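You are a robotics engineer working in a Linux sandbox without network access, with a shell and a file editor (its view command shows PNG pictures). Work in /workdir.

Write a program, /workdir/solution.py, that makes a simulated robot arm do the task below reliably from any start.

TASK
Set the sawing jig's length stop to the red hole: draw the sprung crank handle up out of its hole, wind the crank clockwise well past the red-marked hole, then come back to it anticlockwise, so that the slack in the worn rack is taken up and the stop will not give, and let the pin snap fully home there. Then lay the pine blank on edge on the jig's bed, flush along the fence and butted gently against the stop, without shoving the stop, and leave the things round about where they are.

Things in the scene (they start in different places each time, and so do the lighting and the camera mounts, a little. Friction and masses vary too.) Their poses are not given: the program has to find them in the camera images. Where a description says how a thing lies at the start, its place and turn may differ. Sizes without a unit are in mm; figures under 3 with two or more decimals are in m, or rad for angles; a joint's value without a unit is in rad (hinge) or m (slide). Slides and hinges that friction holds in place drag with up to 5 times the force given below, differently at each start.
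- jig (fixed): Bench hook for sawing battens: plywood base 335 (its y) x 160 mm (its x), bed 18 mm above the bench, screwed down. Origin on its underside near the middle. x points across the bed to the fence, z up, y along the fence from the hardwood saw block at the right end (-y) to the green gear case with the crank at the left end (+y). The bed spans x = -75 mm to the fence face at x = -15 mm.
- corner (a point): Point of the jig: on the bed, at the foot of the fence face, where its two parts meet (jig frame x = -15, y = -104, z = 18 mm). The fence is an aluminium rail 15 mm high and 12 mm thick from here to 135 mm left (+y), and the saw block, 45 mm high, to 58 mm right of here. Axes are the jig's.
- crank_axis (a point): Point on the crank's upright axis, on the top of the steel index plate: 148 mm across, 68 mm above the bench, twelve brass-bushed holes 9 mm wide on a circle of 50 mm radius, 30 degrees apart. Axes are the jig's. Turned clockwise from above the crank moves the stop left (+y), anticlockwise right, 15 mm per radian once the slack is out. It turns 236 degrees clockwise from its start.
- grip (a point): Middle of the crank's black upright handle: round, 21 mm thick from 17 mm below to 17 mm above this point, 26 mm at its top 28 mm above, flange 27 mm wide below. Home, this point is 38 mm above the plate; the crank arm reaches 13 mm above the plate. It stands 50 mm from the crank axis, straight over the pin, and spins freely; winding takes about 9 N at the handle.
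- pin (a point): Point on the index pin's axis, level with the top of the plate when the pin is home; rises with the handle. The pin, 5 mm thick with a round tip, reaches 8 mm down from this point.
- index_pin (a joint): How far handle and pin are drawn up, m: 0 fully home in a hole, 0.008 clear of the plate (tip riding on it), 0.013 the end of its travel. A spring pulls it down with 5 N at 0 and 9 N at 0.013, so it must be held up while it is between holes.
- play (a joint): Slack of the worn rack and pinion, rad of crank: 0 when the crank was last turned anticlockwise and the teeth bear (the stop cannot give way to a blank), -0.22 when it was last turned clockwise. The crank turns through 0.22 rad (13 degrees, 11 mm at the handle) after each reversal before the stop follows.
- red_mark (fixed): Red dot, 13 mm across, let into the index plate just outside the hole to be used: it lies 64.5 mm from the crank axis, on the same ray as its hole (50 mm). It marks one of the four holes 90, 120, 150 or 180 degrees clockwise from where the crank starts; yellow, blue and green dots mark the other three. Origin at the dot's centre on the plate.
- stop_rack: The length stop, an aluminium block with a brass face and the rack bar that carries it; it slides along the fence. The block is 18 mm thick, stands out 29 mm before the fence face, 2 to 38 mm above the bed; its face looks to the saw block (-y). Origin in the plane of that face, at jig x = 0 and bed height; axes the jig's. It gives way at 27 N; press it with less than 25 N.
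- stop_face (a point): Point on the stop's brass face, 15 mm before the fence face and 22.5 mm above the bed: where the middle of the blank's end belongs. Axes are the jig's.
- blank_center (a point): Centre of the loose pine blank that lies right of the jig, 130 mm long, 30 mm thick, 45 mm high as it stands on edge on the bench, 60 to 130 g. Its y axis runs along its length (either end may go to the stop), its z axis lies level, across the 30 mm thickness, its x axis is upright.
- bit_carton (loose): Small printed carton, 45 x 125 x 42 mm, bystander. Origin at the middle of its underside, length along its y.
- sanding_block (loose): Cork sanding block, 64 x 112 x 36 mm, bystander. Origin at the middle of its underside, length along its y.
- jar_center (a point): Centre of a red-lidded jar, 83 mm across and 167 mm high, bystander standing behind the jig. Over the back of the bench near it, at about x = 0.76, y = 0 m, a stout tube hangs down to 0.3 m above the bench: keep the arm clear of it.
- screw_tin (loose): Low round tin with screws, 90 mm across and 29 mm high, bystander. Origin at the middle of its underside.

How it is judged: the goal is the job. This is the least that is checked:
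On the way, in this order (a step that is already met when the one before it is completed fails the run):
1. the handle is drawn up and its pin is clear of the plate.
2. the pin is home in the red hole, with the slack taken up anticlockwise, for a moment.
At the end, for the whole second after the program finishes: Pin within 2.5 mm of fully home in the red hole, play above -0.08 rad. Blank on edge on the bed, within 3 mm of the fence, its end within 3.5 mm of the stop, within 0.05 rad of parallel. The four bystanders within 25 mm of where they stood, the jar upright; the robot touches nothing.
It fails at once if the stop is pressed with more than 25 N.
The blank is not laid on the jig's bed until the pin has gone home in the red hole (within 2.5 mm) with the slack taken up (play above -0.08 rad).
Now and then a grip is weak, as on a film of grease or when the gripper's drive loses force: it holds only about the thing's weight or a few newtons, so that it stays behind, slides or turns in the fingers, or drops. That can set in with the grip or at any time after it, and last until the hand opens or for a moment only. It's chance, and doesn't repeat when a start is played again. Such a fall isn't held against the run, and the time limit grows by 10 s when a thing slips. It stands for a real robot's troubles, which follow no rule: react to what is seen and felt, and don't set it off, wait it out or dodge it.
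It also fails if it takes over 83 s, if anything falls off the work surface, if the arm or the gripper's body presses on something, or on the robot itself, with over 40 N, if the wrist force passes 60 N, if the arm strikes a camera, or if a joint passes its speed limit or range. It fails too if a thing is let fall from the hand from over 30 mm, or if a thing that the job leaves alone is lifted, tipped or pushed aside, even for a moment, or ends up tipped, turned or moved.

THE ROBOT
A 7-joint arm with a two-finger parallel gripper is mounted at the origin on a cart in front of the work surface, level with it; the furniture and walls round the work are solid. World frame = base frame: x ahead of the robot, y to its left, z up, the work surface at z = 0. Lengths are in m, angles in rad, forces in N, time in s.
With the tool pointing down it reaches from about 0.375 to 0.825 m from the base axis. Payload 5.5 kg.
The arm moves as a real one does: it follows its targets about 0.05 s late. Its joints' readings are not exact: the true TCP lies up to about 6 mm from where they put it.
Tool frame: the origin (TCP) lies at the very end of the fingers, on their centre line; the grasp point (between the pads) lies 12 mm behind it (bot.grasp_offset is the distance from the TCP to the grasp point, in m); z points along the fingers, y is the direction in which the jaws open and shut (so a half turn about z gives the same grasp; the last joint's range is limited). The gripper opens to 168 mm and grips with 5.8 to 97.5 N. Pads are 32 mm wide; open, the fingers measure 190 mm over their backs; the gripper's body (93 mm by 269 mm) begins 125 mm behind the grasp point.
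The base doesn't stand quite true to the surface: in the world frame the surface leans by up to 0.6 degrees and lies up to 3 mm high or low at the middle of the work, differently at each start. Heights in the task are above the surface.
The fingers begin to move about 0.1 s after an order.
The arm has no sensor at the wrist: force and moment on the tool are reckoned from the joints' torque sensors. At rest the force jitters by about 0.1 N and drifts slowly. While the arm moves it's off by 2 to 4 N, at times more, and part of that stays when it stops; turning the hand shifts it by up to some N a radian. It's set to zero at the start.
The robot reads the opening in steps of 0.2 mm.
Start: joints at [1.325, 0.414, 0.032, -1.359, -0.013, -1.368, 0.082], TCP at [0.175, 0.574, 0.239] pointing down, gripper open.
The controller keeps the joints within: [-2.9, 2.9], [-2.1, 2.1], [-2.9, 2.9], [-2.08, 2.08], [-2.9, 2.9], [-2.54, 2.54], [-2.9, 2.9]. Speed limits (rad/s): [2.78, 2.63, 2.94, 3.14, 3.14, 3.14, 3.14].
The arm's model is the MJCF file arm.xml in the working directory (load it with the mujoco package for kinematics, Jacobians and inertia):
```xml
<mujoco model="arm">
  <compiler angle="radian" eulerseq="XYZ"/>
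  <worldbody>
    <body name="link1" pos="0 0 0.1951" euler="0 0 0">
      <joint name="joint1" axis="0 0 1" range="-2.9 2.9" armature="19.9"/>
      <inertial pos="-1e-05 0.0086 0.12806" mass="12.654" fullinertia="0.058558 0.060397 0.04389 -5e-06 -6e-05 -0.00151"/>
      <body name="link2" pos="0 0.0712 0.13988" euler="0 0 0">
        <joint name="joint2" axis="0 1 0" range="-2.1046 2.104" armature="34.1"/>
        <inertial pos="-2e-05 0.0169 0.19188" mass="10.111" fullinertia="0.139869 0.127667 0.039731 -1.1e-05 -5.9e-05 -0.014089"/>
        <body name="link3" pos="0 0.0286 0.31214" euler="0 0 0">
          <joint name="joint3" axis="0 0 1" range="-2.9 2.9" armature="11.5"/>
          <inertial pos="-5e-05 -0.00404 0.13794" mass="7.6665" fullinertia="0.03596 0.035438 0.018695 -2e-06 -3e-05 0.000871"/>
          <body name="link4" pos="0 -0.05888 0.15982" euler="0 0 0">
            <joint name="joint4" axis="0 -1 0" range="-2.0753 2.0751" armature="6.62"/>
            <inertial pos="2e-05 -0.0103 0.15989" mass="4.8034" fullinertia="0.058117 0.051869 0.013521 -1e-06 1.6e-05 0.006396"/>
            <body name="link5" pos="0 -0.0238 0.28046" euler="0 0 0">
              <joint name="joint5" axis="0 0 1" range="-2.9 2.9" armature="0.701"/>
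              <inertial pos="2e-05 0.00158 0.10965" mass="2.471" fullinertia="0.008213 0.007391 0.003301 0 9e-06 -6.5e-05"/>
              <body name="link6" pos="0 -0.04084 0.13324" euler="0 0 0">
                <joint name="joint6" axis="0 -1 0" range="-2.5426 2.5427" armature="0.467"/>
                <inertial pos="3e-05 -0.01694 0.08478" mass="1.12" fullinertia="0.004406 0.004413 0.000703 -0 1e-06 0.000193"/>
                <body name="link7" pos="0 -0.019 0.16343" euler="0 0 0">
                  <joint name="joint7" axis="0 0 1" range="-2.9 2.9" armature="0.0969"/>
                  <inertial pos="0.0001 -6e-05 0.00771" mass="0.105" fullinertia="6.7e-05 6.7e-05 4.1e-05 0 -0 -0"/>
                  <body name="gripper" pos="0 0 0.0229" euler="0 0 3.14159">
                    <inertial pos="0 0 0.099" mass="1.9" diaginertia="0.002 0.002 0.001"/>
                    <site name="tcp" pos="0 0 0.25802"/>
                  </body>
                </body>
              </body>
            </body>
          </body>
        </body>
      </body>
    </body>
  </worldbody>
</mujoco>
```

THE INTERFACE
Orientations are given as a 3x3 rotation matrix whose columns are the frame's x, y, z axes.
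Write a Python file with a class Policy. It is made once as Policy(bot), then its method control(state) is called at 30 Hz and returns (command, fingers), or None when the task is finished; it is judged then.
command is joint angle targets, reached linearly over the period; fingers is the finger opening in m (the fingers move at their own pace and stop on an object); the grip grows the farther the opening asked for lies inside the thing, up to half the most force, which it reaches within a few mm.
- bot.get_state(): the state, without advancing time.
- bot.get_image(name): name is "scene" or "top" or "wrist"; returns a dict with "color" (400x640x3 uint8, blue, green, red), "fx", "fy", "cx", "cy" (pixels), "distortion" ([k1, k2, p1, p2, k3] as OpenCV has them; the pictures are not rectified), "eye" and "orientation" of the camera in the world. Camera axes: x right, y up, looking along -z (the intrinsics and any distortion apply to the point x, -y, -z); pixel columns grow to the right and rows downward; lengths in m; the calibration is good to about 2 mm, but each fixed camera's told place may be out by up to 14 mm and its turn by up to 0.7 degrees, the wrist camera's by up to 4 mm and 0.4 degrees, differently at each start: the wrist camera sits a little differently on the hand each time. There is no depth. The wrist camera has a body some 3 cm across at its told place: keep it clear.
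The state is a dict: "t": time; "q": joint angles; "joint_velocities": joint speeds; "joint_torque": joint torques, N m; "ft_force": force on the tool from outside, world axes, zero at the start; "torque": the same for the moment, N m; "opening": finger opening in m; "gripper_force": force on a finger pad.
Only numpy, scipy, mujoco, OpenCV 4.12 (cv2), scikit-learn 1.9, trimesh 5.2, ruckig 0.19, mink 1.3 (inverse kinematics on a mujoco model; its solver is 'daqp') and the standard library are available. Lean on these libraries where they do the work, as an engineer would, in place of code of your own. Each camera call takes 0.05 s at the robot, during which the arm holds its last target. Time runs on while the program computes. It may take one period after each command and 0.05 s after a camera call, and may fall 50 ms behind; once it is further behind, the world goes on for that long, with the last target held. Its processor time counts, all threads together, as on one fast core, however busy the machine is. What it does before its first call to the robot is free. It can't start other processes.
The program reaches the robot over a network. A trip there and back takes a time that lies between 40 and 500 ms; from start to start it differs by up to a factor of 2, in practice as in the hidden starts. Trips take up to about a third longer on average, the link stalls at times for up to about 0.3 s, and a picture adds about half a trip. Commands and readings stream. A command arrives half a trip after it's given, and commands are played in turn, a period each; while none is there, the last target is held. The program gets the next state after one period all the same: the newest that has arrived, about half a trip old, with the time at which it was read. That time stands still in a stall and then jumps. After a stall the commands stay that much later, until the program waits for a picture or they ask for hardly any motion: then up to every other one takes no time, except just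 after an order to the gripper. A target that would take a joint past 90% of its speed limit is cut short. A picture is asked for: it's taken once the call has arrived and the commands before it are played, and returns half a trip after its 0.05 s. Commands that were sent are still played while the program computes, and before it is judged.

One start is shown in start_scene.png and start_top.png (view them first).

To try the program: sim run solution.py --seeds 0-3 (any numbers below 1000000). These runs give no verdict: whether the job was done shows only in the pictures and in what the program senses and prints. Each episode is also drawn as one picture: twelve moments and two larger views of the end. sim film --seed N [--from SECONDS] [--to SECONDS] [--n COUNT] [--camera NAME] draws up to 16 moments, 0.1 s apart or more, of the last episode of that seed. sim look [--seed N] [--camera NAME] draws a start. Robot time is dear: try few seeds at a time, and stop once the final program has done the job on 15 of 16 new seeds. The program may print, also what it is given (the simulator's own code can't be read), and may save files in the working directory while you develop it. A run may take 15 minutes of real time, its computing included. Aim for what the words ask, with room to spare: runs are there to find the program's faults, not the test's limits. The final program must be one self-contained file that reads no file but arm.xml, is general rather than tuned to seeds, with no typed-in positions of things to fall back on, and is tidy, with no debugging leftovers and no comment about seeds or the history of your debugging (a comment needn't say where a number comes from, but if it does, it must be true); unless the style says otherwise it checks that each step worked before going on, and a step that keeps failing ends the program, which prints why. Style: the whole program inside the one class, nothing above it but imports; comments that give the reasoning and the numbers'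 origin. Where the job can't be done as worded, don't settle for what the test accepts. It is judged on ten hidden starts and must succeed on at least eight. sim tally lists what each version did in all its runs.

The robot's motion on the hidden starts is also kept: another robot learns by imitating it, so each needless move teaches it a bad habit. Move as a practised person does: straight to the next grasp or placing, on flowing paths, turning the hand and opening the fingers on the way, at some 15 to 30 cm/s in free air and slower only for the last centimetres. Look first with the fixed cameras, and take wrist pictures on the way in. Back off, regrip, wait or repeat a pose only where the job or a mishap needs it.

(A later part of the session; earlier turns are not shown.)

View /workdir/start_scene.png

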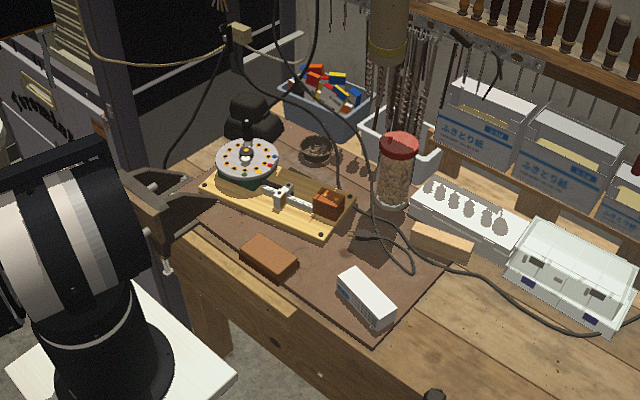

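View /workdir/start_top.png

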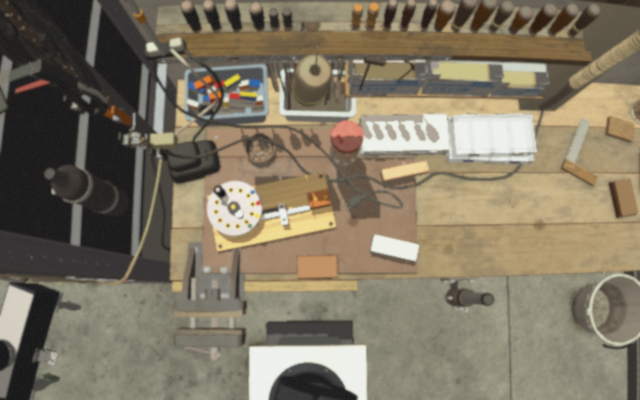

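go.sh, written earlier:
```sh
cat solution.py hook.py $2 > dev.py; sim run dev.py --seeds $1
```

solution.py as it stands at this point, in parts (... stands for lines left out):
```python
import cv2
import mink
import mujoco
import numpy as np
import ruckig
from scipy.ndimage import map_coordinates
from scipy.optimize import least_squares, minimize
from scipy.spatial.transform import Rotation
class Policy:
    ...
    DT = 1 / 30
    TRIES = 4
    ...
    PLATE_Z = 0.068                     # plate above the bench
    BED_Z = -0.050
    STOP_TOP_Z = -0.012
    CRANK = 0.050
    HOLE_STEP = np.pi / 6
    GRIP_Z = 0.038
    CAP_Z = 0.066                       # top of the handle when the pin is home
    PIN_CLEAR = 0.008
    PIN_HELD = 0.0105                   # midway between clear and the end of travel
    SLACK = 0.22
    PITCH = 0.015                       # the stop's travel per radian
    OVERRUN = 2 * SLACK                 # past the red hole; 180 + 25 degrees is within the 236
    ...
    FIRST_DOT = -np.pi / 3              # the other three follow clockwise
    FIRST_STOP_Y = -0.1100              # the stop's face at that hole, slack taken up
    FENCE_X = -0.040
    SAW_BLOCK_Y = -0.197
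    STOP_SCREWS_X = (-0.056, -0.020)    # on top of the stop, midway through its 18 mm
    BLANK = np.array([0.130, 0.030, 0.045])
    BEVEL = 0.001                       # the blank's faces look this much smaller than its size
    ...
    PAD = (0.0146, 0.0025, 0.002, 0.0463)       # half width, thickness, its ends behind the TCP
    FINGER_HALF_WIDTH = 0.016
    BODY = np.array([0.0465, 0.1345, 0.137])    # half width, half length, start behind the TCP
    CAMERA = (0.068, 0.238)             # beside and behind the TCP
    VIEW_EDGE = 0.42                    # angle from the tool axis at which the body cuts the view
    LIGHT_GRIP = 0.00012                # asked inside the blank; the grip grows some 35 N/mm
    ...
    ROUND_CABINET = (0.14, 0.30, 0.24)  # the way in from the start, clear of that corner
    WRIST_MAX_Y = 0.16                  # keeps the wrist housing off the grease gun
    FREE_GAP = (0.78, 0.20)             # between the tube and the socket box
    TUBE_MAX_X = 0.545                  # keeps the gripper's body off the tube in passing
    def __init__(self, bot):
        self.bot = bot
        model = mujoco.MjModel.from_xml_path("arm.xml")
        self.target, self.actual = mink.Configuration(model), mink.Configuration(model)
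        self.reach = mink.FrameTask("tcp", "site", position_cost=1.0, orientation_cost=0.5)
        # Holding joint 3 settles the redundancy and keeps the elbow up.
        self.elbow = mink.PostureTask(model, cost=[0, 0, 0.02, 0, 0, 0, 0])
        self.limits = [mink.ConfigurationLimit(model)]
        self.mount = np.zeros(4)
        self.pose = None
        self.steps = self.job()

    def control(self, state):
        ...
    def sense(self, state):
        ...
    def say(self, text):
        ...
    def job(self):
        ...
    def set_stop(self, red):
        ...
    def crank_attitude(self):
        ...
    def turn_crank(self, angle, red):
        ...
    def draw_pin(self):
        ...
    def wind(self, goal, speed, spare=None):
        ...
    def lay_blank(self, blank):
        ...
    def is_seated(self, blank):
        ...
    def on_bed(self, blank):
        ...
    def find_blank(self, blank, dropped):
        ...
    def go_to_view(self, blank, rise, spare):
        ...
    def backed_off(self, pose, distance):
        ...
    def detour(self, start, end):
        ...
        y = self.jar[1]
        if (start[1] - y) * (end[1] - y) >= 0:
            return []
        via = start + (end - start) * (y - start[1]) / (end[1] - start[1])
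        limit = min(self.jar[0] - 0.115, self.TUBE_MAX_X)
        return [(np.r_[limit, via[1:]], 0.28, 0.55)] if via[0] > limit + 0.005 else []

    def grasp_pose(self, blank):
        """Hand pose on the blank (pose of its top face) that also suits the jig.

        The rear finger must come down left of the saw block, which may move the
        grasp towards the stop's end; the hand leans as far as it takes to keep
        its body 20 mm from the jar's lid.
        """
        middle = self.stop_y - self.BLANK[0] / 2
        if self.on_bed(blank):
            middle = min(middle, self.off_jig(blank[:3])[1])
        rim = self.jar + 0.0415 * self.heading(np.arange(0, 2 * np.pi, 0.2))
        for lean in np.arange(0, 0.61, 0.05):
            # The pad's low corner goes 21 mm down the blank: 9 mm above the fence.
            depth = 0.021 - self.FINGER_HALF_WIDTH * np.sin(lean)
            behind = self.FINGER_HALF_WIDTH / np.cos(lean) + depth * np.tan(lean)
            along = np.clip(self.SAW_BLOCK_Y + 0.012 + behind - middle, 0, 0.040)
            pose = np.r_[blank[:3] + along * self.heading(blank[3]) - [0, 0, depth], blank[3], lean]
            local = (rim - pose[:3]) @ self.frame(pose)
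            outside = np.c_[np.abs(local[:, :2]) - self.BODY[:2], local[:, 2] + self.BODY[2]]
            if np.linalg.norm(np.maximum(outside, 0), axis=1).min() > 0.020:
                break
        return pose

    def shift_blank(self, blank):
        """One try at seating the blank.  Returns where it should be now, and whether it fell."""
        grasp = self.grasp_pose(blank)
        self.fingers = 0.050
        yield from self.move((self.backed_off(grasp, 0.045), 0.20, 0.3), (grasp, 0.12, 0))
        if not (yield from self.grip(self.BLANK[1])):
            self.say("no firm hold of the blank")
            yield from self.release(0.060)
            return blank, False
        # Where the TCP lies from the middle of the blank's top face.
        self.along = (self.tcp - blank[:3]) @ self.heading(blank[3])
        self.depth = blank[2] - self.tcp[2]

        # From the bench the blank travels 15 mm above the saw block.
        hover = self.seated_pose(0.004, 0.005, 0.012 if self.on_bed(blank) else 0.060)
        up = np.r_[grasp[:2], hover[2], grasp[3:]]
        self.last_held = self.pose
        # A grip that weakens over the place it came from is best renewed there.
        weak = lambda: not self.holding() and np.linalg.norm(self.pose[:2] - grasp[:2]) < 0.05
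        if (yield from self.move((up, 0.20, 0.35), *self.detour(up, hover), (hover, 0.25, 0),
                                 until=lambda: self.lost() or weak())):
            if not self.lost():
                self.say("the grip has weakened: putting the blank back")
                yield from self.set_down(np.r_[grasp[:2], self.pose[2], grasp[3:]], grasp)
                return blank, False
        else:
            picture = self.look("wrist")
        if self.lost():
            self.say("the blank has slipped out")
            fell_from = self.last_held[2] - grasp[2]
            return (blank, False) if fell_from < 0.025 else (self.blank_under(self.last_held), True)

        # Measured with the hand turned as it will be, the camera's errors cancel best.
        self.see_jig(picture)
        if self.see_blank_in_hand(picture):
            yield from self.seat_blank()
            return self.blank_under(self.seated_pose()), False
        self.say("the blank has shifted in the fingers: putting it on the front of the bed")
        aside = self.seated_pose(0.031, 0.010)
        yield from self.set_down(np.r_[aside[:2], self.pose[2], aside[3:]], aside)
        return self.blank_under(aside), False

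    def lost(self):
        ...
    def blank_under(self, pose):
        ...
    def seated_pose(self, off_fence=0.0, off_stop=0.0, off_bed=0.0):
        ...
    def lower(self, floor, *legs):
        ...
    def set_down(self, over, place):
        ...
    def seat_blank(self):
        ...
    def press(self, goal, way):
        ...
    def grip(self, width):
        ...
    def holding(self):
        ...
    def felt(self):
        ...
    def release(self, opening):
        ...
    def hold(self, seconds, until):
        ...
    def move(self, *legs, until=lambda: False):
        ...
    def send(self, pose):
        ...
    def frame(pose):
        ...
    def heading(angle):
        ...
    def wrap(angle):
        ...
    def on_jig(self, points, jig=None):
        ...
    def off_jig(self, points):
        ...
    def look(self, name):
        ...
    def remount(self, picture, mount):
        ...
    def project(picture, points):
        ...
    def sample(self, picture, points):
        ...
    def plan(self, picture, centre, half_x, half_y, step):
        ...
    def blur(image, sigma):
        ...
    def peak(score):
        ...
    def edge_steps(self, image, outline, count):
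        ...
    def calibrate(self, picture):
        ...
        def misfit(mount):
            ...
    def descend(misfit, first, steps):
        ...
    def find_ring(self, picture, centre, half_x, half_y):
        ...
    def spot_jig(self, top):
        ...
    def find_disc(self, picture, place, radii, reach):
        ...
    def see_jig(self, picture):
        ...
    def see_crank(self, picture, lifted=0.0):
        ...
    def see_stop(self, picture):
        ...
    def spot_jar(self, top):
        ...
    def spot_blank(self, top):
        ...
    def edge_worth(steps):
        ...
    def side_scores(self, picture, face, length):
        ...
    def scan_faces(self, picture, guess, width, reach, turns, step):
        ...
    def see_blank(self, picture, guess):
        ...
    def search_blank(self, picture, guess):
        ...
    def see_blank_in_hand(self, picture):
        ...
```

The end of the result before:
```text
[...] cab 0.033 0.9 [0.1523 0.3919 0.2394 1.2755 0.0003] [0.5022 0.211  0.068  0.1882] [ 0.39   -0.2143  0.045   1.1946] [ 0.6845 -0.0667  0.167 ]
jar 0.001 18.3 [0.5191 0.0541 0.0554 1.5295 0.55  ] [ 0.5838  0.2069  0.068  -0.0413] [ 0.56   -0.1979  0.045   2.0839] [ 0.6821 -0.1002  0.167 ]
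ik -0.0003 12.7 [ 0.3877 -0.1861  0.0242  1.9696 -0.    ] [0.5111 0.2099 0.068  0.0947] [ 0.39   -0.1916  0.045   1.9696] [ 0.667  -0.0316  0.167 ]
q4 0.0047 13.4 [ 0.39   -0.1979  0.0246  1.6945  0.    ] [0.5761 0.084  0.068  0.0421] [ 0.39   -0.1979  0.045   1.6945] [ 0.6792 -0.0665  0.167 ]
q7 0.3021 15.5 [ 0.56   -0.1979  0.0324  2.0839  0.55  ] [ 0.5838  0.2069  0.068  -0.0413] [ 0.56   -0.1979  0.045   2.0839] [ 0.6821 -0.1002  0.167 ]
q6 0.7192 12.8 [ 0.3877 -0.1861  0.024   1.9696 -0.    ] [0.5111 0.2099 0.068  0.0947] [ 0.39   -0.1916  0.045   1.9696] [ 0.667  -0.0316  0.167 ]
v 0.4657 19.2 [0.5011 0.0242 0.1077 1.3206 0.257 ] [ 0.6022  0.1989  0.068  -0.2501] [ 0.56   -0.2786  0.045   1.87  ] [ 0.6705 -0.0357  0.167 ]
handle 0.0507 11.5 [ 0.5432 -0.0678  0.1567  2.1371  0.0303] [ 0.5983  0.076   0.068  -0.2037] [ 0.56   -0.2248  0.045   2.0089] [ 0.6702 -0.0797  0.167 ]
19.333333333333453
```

```bash
cd /workdir; python - <<'E'
exec(open('ed.py').read())
between("    def grasp_pose","    def shift_blank",'''    def grasp_pose(self, blank):
        """Hand pose on the blank (pose of its top face) that also suits the jig.

        The grasp is at the middle and upright if it can be.  But the rear finger must
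        come down left of the saw block, and the gripper's body must clear the jar's
        lid both here and at the jig.
        """
        seated = np.r_[self.on_jig([self.FENCE_X - self.BLANK[1] / 2, self.stop_y - self.BLANK[0] / 2,
                                    self.BED_Z + self.BLANK[2]]), self.jig[3] + np.pi / 2]
        middle = min(self.off_jig(face[:3])[1] for face in (seated, blank) if self.on_bed(face))
        options = []
        for lean in np.arange(0, 0.61, 0.05):
            # The pad's low corner goes 21 mm down the blank: 9 mm above the fence.
            depth = 0.021 - self.FINGER_HALF_WIDTH * np.sin(lean)
            behind = self.FINGER_HALF_WIDTH / np.cos(lean) + depth * np.tan(lean)
            least = min(self.SAW_BLOCK_Y + 0.012 + behind - middle, 0.040)
            for along in (max(least, 0), max(least, -0.020)):
                take, put = (np.r_[face[:3] + along * self.heading(face[3]) - [0, 0, depth], face[3], lean]
                             for face in (blank, seated))
                # At the jig the body passes over the lid, and heights are known better than places.
                lack = max(0.020 - self.jar_clearance(take), 0.010 - self.jar_clearance(put), 0)
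                options.append((lack + 0.002 * lean + 0.02 * abs(along), take))
        return min(options, key=lambda option: option[0])[1]

    def jar_clearance(self, pose):
        rim = self.jar + 0.0415 * self.heading(np.arange(0, 2 * np.pi, 0.2))
        local = (rim - pose[:3]) @ self.frame(pose)
        outside = np.c_[np.abs(local[:, :2]) - self.BODY[:2], local[:, 2] + self.BODY[2]]
        return (np.linalg.norm(np.maximum(outside, 0), axis=1) + np.minimum(outside.max(1), 0)).min()

''')
rep('''        self.reach = mink.FrameTask("tcp", "site", position_cost=1.0, orientation_cost=0.5)''','''        # Close to the base, where the elbow runs out of range, the hand tilts a little
        # rather than miss its place.
        self.reach = mink.FrameTask("tcp", "site", position_cost=1.0, orientation_cost=0.1)''')
rep("mink.ConfigurationLimit(model)","mink.ConfigurationLimit(model, min_distance_from_limits=0.02)")
save()
E
python k.py 200; sh go.sh 25,12,19,31
```

```text
tube 0.0128 6.0 [0.6497 0.0559 0.105  2.191  0.    ] [ 0.6029  0.0735  0.068  -0.2582] [ 0.63   -0.26    0.045   1.6378] [ 0.6505 -0.053   0.167 ]
block 0.0323 4.2 [0.6229 0.2332 0.0945 1.5305 0.1871] [0.5797 0.2081 0.068  0.003 ] [ 0.56   -0.1958  0.045   1.7852] [ 0.6647 -0.0371  0.167 ]
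gun 0.0251 2.3 [0.4835 0.1887 0.1887 1.7049 0.0302] [ 0.6029  0.1335  0.068  -0.258 ] [ 0.45   -0.232   0.045   1.4286] [ 0.6785 -0.0533  0.167 ]
cab 0.033 0.9 [0.1523 0.3919 0.2394 1.2755 0.0003] [0.5022 0.211  0.068  0.1882] [ 0.39   -0.2143  0.045   1.1946] [ 0.6845 -0.0667  0.167 ]
jar 0.0044 20.0 [0.5228 0.0503 0.047  1.5295 0.45  ] [ 0.5838  0.2069  0.068  -0.0413] [ 0.56   -0.1979  0.045   2.0839] [ 0.6821 -0.1002  0.167 ]
ik -0.0003 13.0 [ 0.3877 -0.1861  0.0271  1.9696 -0.    ] [0.5111 0.2099 0.068  0.0947] [ 0.39   -0.1916  0.045   1.9696] [ 0.667  -0.0316  0.167 ]
q4 0.0247 13.2 [ 0.39   -0.1979  0.039   1.6945  0.    ] [0.5761 0.084  0.068  0.0421] [ 0.39   -0.1979  0.045   1.6945] [ 0.6792 -0.0665  0.167 ]
q7 0.2968 12.0 [ 0.4528 -0.2814  0.12    2.1393  0.    ] [ 0.5976  0.0763  0.068  -0.1962] [ 0.45   -0.277   0.045   2.1393] [ 0.6598 -0.1067  0.167 ]
q6 0.7308 15.2 [ 0.39   -0.2168  0.024   1.9395  0.    ] [0.517  0.2088 0.068  0.0321] [ 0.39   -0.2168  0.045   1.9395] [ 0.6598 -0.0412  0.167 ]
v 0.6287 20.0 [ 0.5058 -0.0299  0.1077  1.3407  0.257 ] [ 0.6006  0.1348  0.068  -0.2301] [ 0.45   -0.2464  0.045   2.0152] [ 0.6634 -0.057   0.167 ]
handle 0.0507 11.5 [ 0.5432 -0.0678  0.1567  2.1371  0.0303] [ 0.5983  0.076   0.068  -0.2037] [ 0.56   -0.2248  0.045   2.0089] [ 0.6702 -0.0797  0.167 ]
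18.966666666666768
seed 25: ran (36.25 s, 0.3 s of it while the program computed)
  peaks (forces smoothed over 0.04 s; joint_speed as a share of its limit): {'wrist_N': 51.37, 'joint_speed': 0.42}
  printed:
      0.5 s  mount [-0.34664828  3.32622563 -0.36110092  0.40459796] -0.0820912801745263
      3.8 s  jig [ 0.5733  0.1172  0.0684 -0.0615] 11 0.19
      3.8 s  cap 29.20 r 50.9 m 0.85 c 1.39
     11.6 s  jig [ 0.5739  0.1165  0.069  -0.0631] 10 0.20
     11.6 s  cap -88.81 r 49.2 m 0.80 c 1.46
     13.5 s  jig [ 0.5741  0.1171  0.0697 -0.0637] 10 0.18
     13.5 s  cap -88.02 r 50.5 m 0.80 c 1.16
     13.5 s  pin +1.7 mm from the red hole's centre, stop +0.1 mm from its mark
     15.4 s  blank [ 0.62886485 -0.26269273  0.04266003  1.22247781] guess [ 0.62813239 -0.25690892  0.04668679  1.25663706] sides [0.731473   0.7835893  0.80172855 0.516495  ] 0.6743299549818039
     19.3 s  jig [ 0.5747  0.1161  0.0705 -0.0647] 5 0.38
     19.3 s  in hand [-1.79709098  3.44782233] [0.5815785  0.78161424 0.54658216]
     23.5 s  jig [ 0.5757  0.115   0.0726 -0.0631] 10 0.27
     23.5 s  blank [ 0.50979082 -0.06712005  0.06762424  1.51655136] guess [ 0.50906454 -0.04703385  0.06762886  1.50610439] sides [0.70043564 0.6202272  0.7119012  0.8713026 ] 0.7304378246015198
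     23.5 s  blank -0.7 mm from the fence, +18.9 mm from the stop, +0.009 rad askew
     26.0 s  jig [ 0.5758  0.1146  0.0712 -0.0658] 8 0.25
     26.0 s  in hand [-3.21323252 -0.87901592] [0.6197317 0.6079865 0.6095907]
     29.7 s  jig [ 0.5758  0.1152  0.0723 -0.0644] 10 0.21
     29.7 s  blank [ 0.50990213 -0.06783506  0.067343    1.50354911] guess [ 0.50990308 -0.04843641  0.06734464  1.50501026] sides [0.7069981  0.64910775 0.69857997 0.8716976 ] 0.7338083056237231
     29.7 s  blank -1.0 mm from the fence, +19.8 mm from the stop, -0.003 rad askew
     31.7 s  the grip has weakened: putting the blank back
     34.8 s  jig [ 0.5759  0.1152  0.0722 -0.0642] 8 0.22
     34.8 s  blank [ 0.5109672  -0.04953257  0.06781666  1.51024445] guess [ 0.50990213 -0.06783506  0.06724168  1.50354911] sides [0.71535414 0.6808567  0.7364609  0.72811013] 0.7658391308784485
     34.8 s  blank -0.7 mm from the fence, +1.5 mm from the stop, +0.004 rad askew
     34.8 s  done
seed 12: ran (25.59 s, 0.18 s of it while the program computed)
  peaks (forces smoothed over 0.04 s; joint_speed as a share of its limit): {'wrist_N': 17.29, 'joint_speed': 0.43}
  printed:
      0.5 s  mount [-2.97556132  0.77956618  2.65665553 -0.12072297] -0.08502191999419167
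      3.8 s  jig [ 0.5477  0.1477  0.0689 -0.1556] 9 0.11
      3.8 s  cap 30.27 r 49.8 m 0.81 c 1.76
     11.7 s  jig [ 0.5481  0.1471  0.0698 -0.1557] 9 0.10
     11.7 s  cap -122.70 r 49.6 m 0.82 c 1.63
     12.2 s  jig [ 0.5481  0.1472  0.0696 -0.1557] 9 0.13
     12.2 s  cap -120.28 r 49.6 m 0.82 c 1.65
     14.1 s  jig [ 0.5482  0.1476  0.0704 -0.1551] 10 0.13
     14.1 s  cap -118.31 r 50.4 m 0.81 c 1.72
     14.1 s  pin +1.5 mm from the red hole's centre, stop -0.2 mm from its mark
     16.0 s  blank [ 0.57825718 -0.21933238  0.0465895   2.21270122] guess [ 0.57221823 -0.21844884  0.04738692  2.19911486] sides [0.7521171  0.73221856 0.7308902  0.73763233] 0.7266374263030079
     19.9 s  jig [ 0.5498  0.1455  0.0717 -0.1539] 11 0.31
     19.9 s  in hand [-0.48618338  3.4062463 ] [0.6447237  0.51830167 0.44454578]
     24.2 s  jig [ 0.5481  0.1471  0.071  -0.1544] 6 0.11
     24.2 s  blank [ 4.70197243e-01 -1.17212858e-03  6.59615994e-02  1.42983394e+00] guess [ 0.4710314  -0.00370381  0.06595803  1.41689154] sides [0.64205086 0.73677796 0.52724975 0.50772864] 0.6316709500551223
     24.2 s  blank -0.8 mm from the fence, -1.0 mm from the stop, +0.013 rad askew
     24.2 s  done
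seed 19: ran (28.95 s, 0.17 s of it while the program computed)
  peaks (forces smoothed over 0.04 s; joint_speed as a share of its limit): {'wrist_N': 39.67, 'joint_speed': 0.36}
  printed:
      0.5 s  mount [-1.31114633  1.97749958 -0.4722619  -0.54072035] -0.07064845158972523
      3.9 s  jig [ 0.573   0.1868  0.0697 -0.2138] 9 0.44
      3.9 s  cap 28.79 r 49.4 m 0.88 c 1.50
     10.2 s  jig [ 0.5735  0.1859  0.0714 -0.2138] 9 0.17
     10.2 s  cap -60.72 r 50.0 m 0.84 c 1.52
     12.3 s  jig [ 0.573   0.1866  0.0728 -0.2149] 10 0.19
     12.3 s  cap -60.25 r 50.8 m 0.81 c 1.53
     12.3 s  pin -0.2 mm from the red hole's centre, stop +0.4 mm from its mark
     14.2 s  blank [ 0.42003193 -0.20869174  0.04527417  1.1515592 ] guess [ 0.41704234 -0.20742168  0.04981118  1.15191731] sides [0.7017737  0.70708555 0.702965   0.749247  ] 0.7309588021039963
     16.3 s  the grip has weakened: putting the blank back
     19.4 s  blank [ 0.42106292 -0.20984798  0.04433007  1.15288105] guess [ 0.42003193 -0.20869174  0.04527417  1.1515592 ] sides [0.6804373  0.73004884 0.6893262  0.7364269 ] 0.7039883005619049
     23.2 s  jig [ 0.5728  0.1855  0.0729 -0.2161] 5 0.44
     23.2 s  in hand [1.12600288 1.43314743] [0.6660305  0.7024724  0.38879418]
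     27.5 s  jig [ 0.5728  0.1861  0.0731 -0.2143] 5 0.22
     27.5 s  blank [0.48071887 0.02844227 0.06807335 1.34524156] guess [0.48164146 0.02670774 0.0680796  1.35471909] sides [0.6389536  0.69851714 0.4617428  0.6795761 ] 0.628409960269928
     27.5 s  blank +1.4 mm from the fence, -1.0 mm from the stop, -0.011 rad askew
     27.5 s  done
seed 31: ran (26.35 s, 0.17 s of it while the program computed)
  peaks (forces smoothed over 0.04 s; joint_speed as a share of its limit): {'wrist_N': 14.28, 'joint_speed': 0.41}
  printed:
      0.6 s  mount [-3.94736745 -3.56986975  0.55601625 -0.60021336] -0.07284841686487198
      3.9 s  jig [ 0.5599  0.1223  0.0699 -0.0071] 9 0.13
      3.9 s  cap 27.93 r 49.2 m 0.68 c 1.29
     12.5 s  jig [ 0.5597  0.1217  0.0718 -0.0073] 9 0.26
     12.5 s  cap -120.36 r 51.0 m 0.71 c 1.60
     14.6 s  jig [ 0.5602  0.1221  0.0732 -0.0051] 10 0.26
     14.6 s  cap -119.84 r 51.3 m 0.77 c 1.54
     14.6 s  pin +0.1 mm from the red hole's centre, stop +0.7 mm from its mark
     16.6 s  blank [ 0.6279214  -0.25658362  0.04697338  1.59527493] guess [ 0.62615493 -0.25786837  0.05023019  1.57079633] sides [0.69223744 0.6745386  0.7928937  0.74023134] 0.7407111471891403
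     20.6 s  jig [ 0.5596  0.1209  0.0734 -0.0024] 6 0.34
     20.6 s  in hand [ 3.31665578 -2.03182745] [0.7625401 0.6891772 0.4976728]
     24.9 s  jig [ 0.5599  0.1213  0.0735 -0.0034] 6 0.17
     24.9 s  blank [ 0.50428322 -0.03688217  0.06881714  1.55328511] guess [ 0.50425209 -0.03756002  0.06852428  1.56842968] sides [0.7880419 0.7112234 0.6509834 0.5346293] 0.7140735656023025
     24.9 s  blank +0.1 mm from the fence, -0.2 mm from the stop, -0.014 rad askew
     24.9 s  done
seed 12 drawn, picture: /workdir/pics/film_15_12.png
seed 19 drawn, picture: /workdir/pics/film_15_19.png
seed 25 drawn, picture: /workdir/pics/film_15_25.png
seed 31 drawn, picture: /workdir/pics/film_15_31.png
4 run
```

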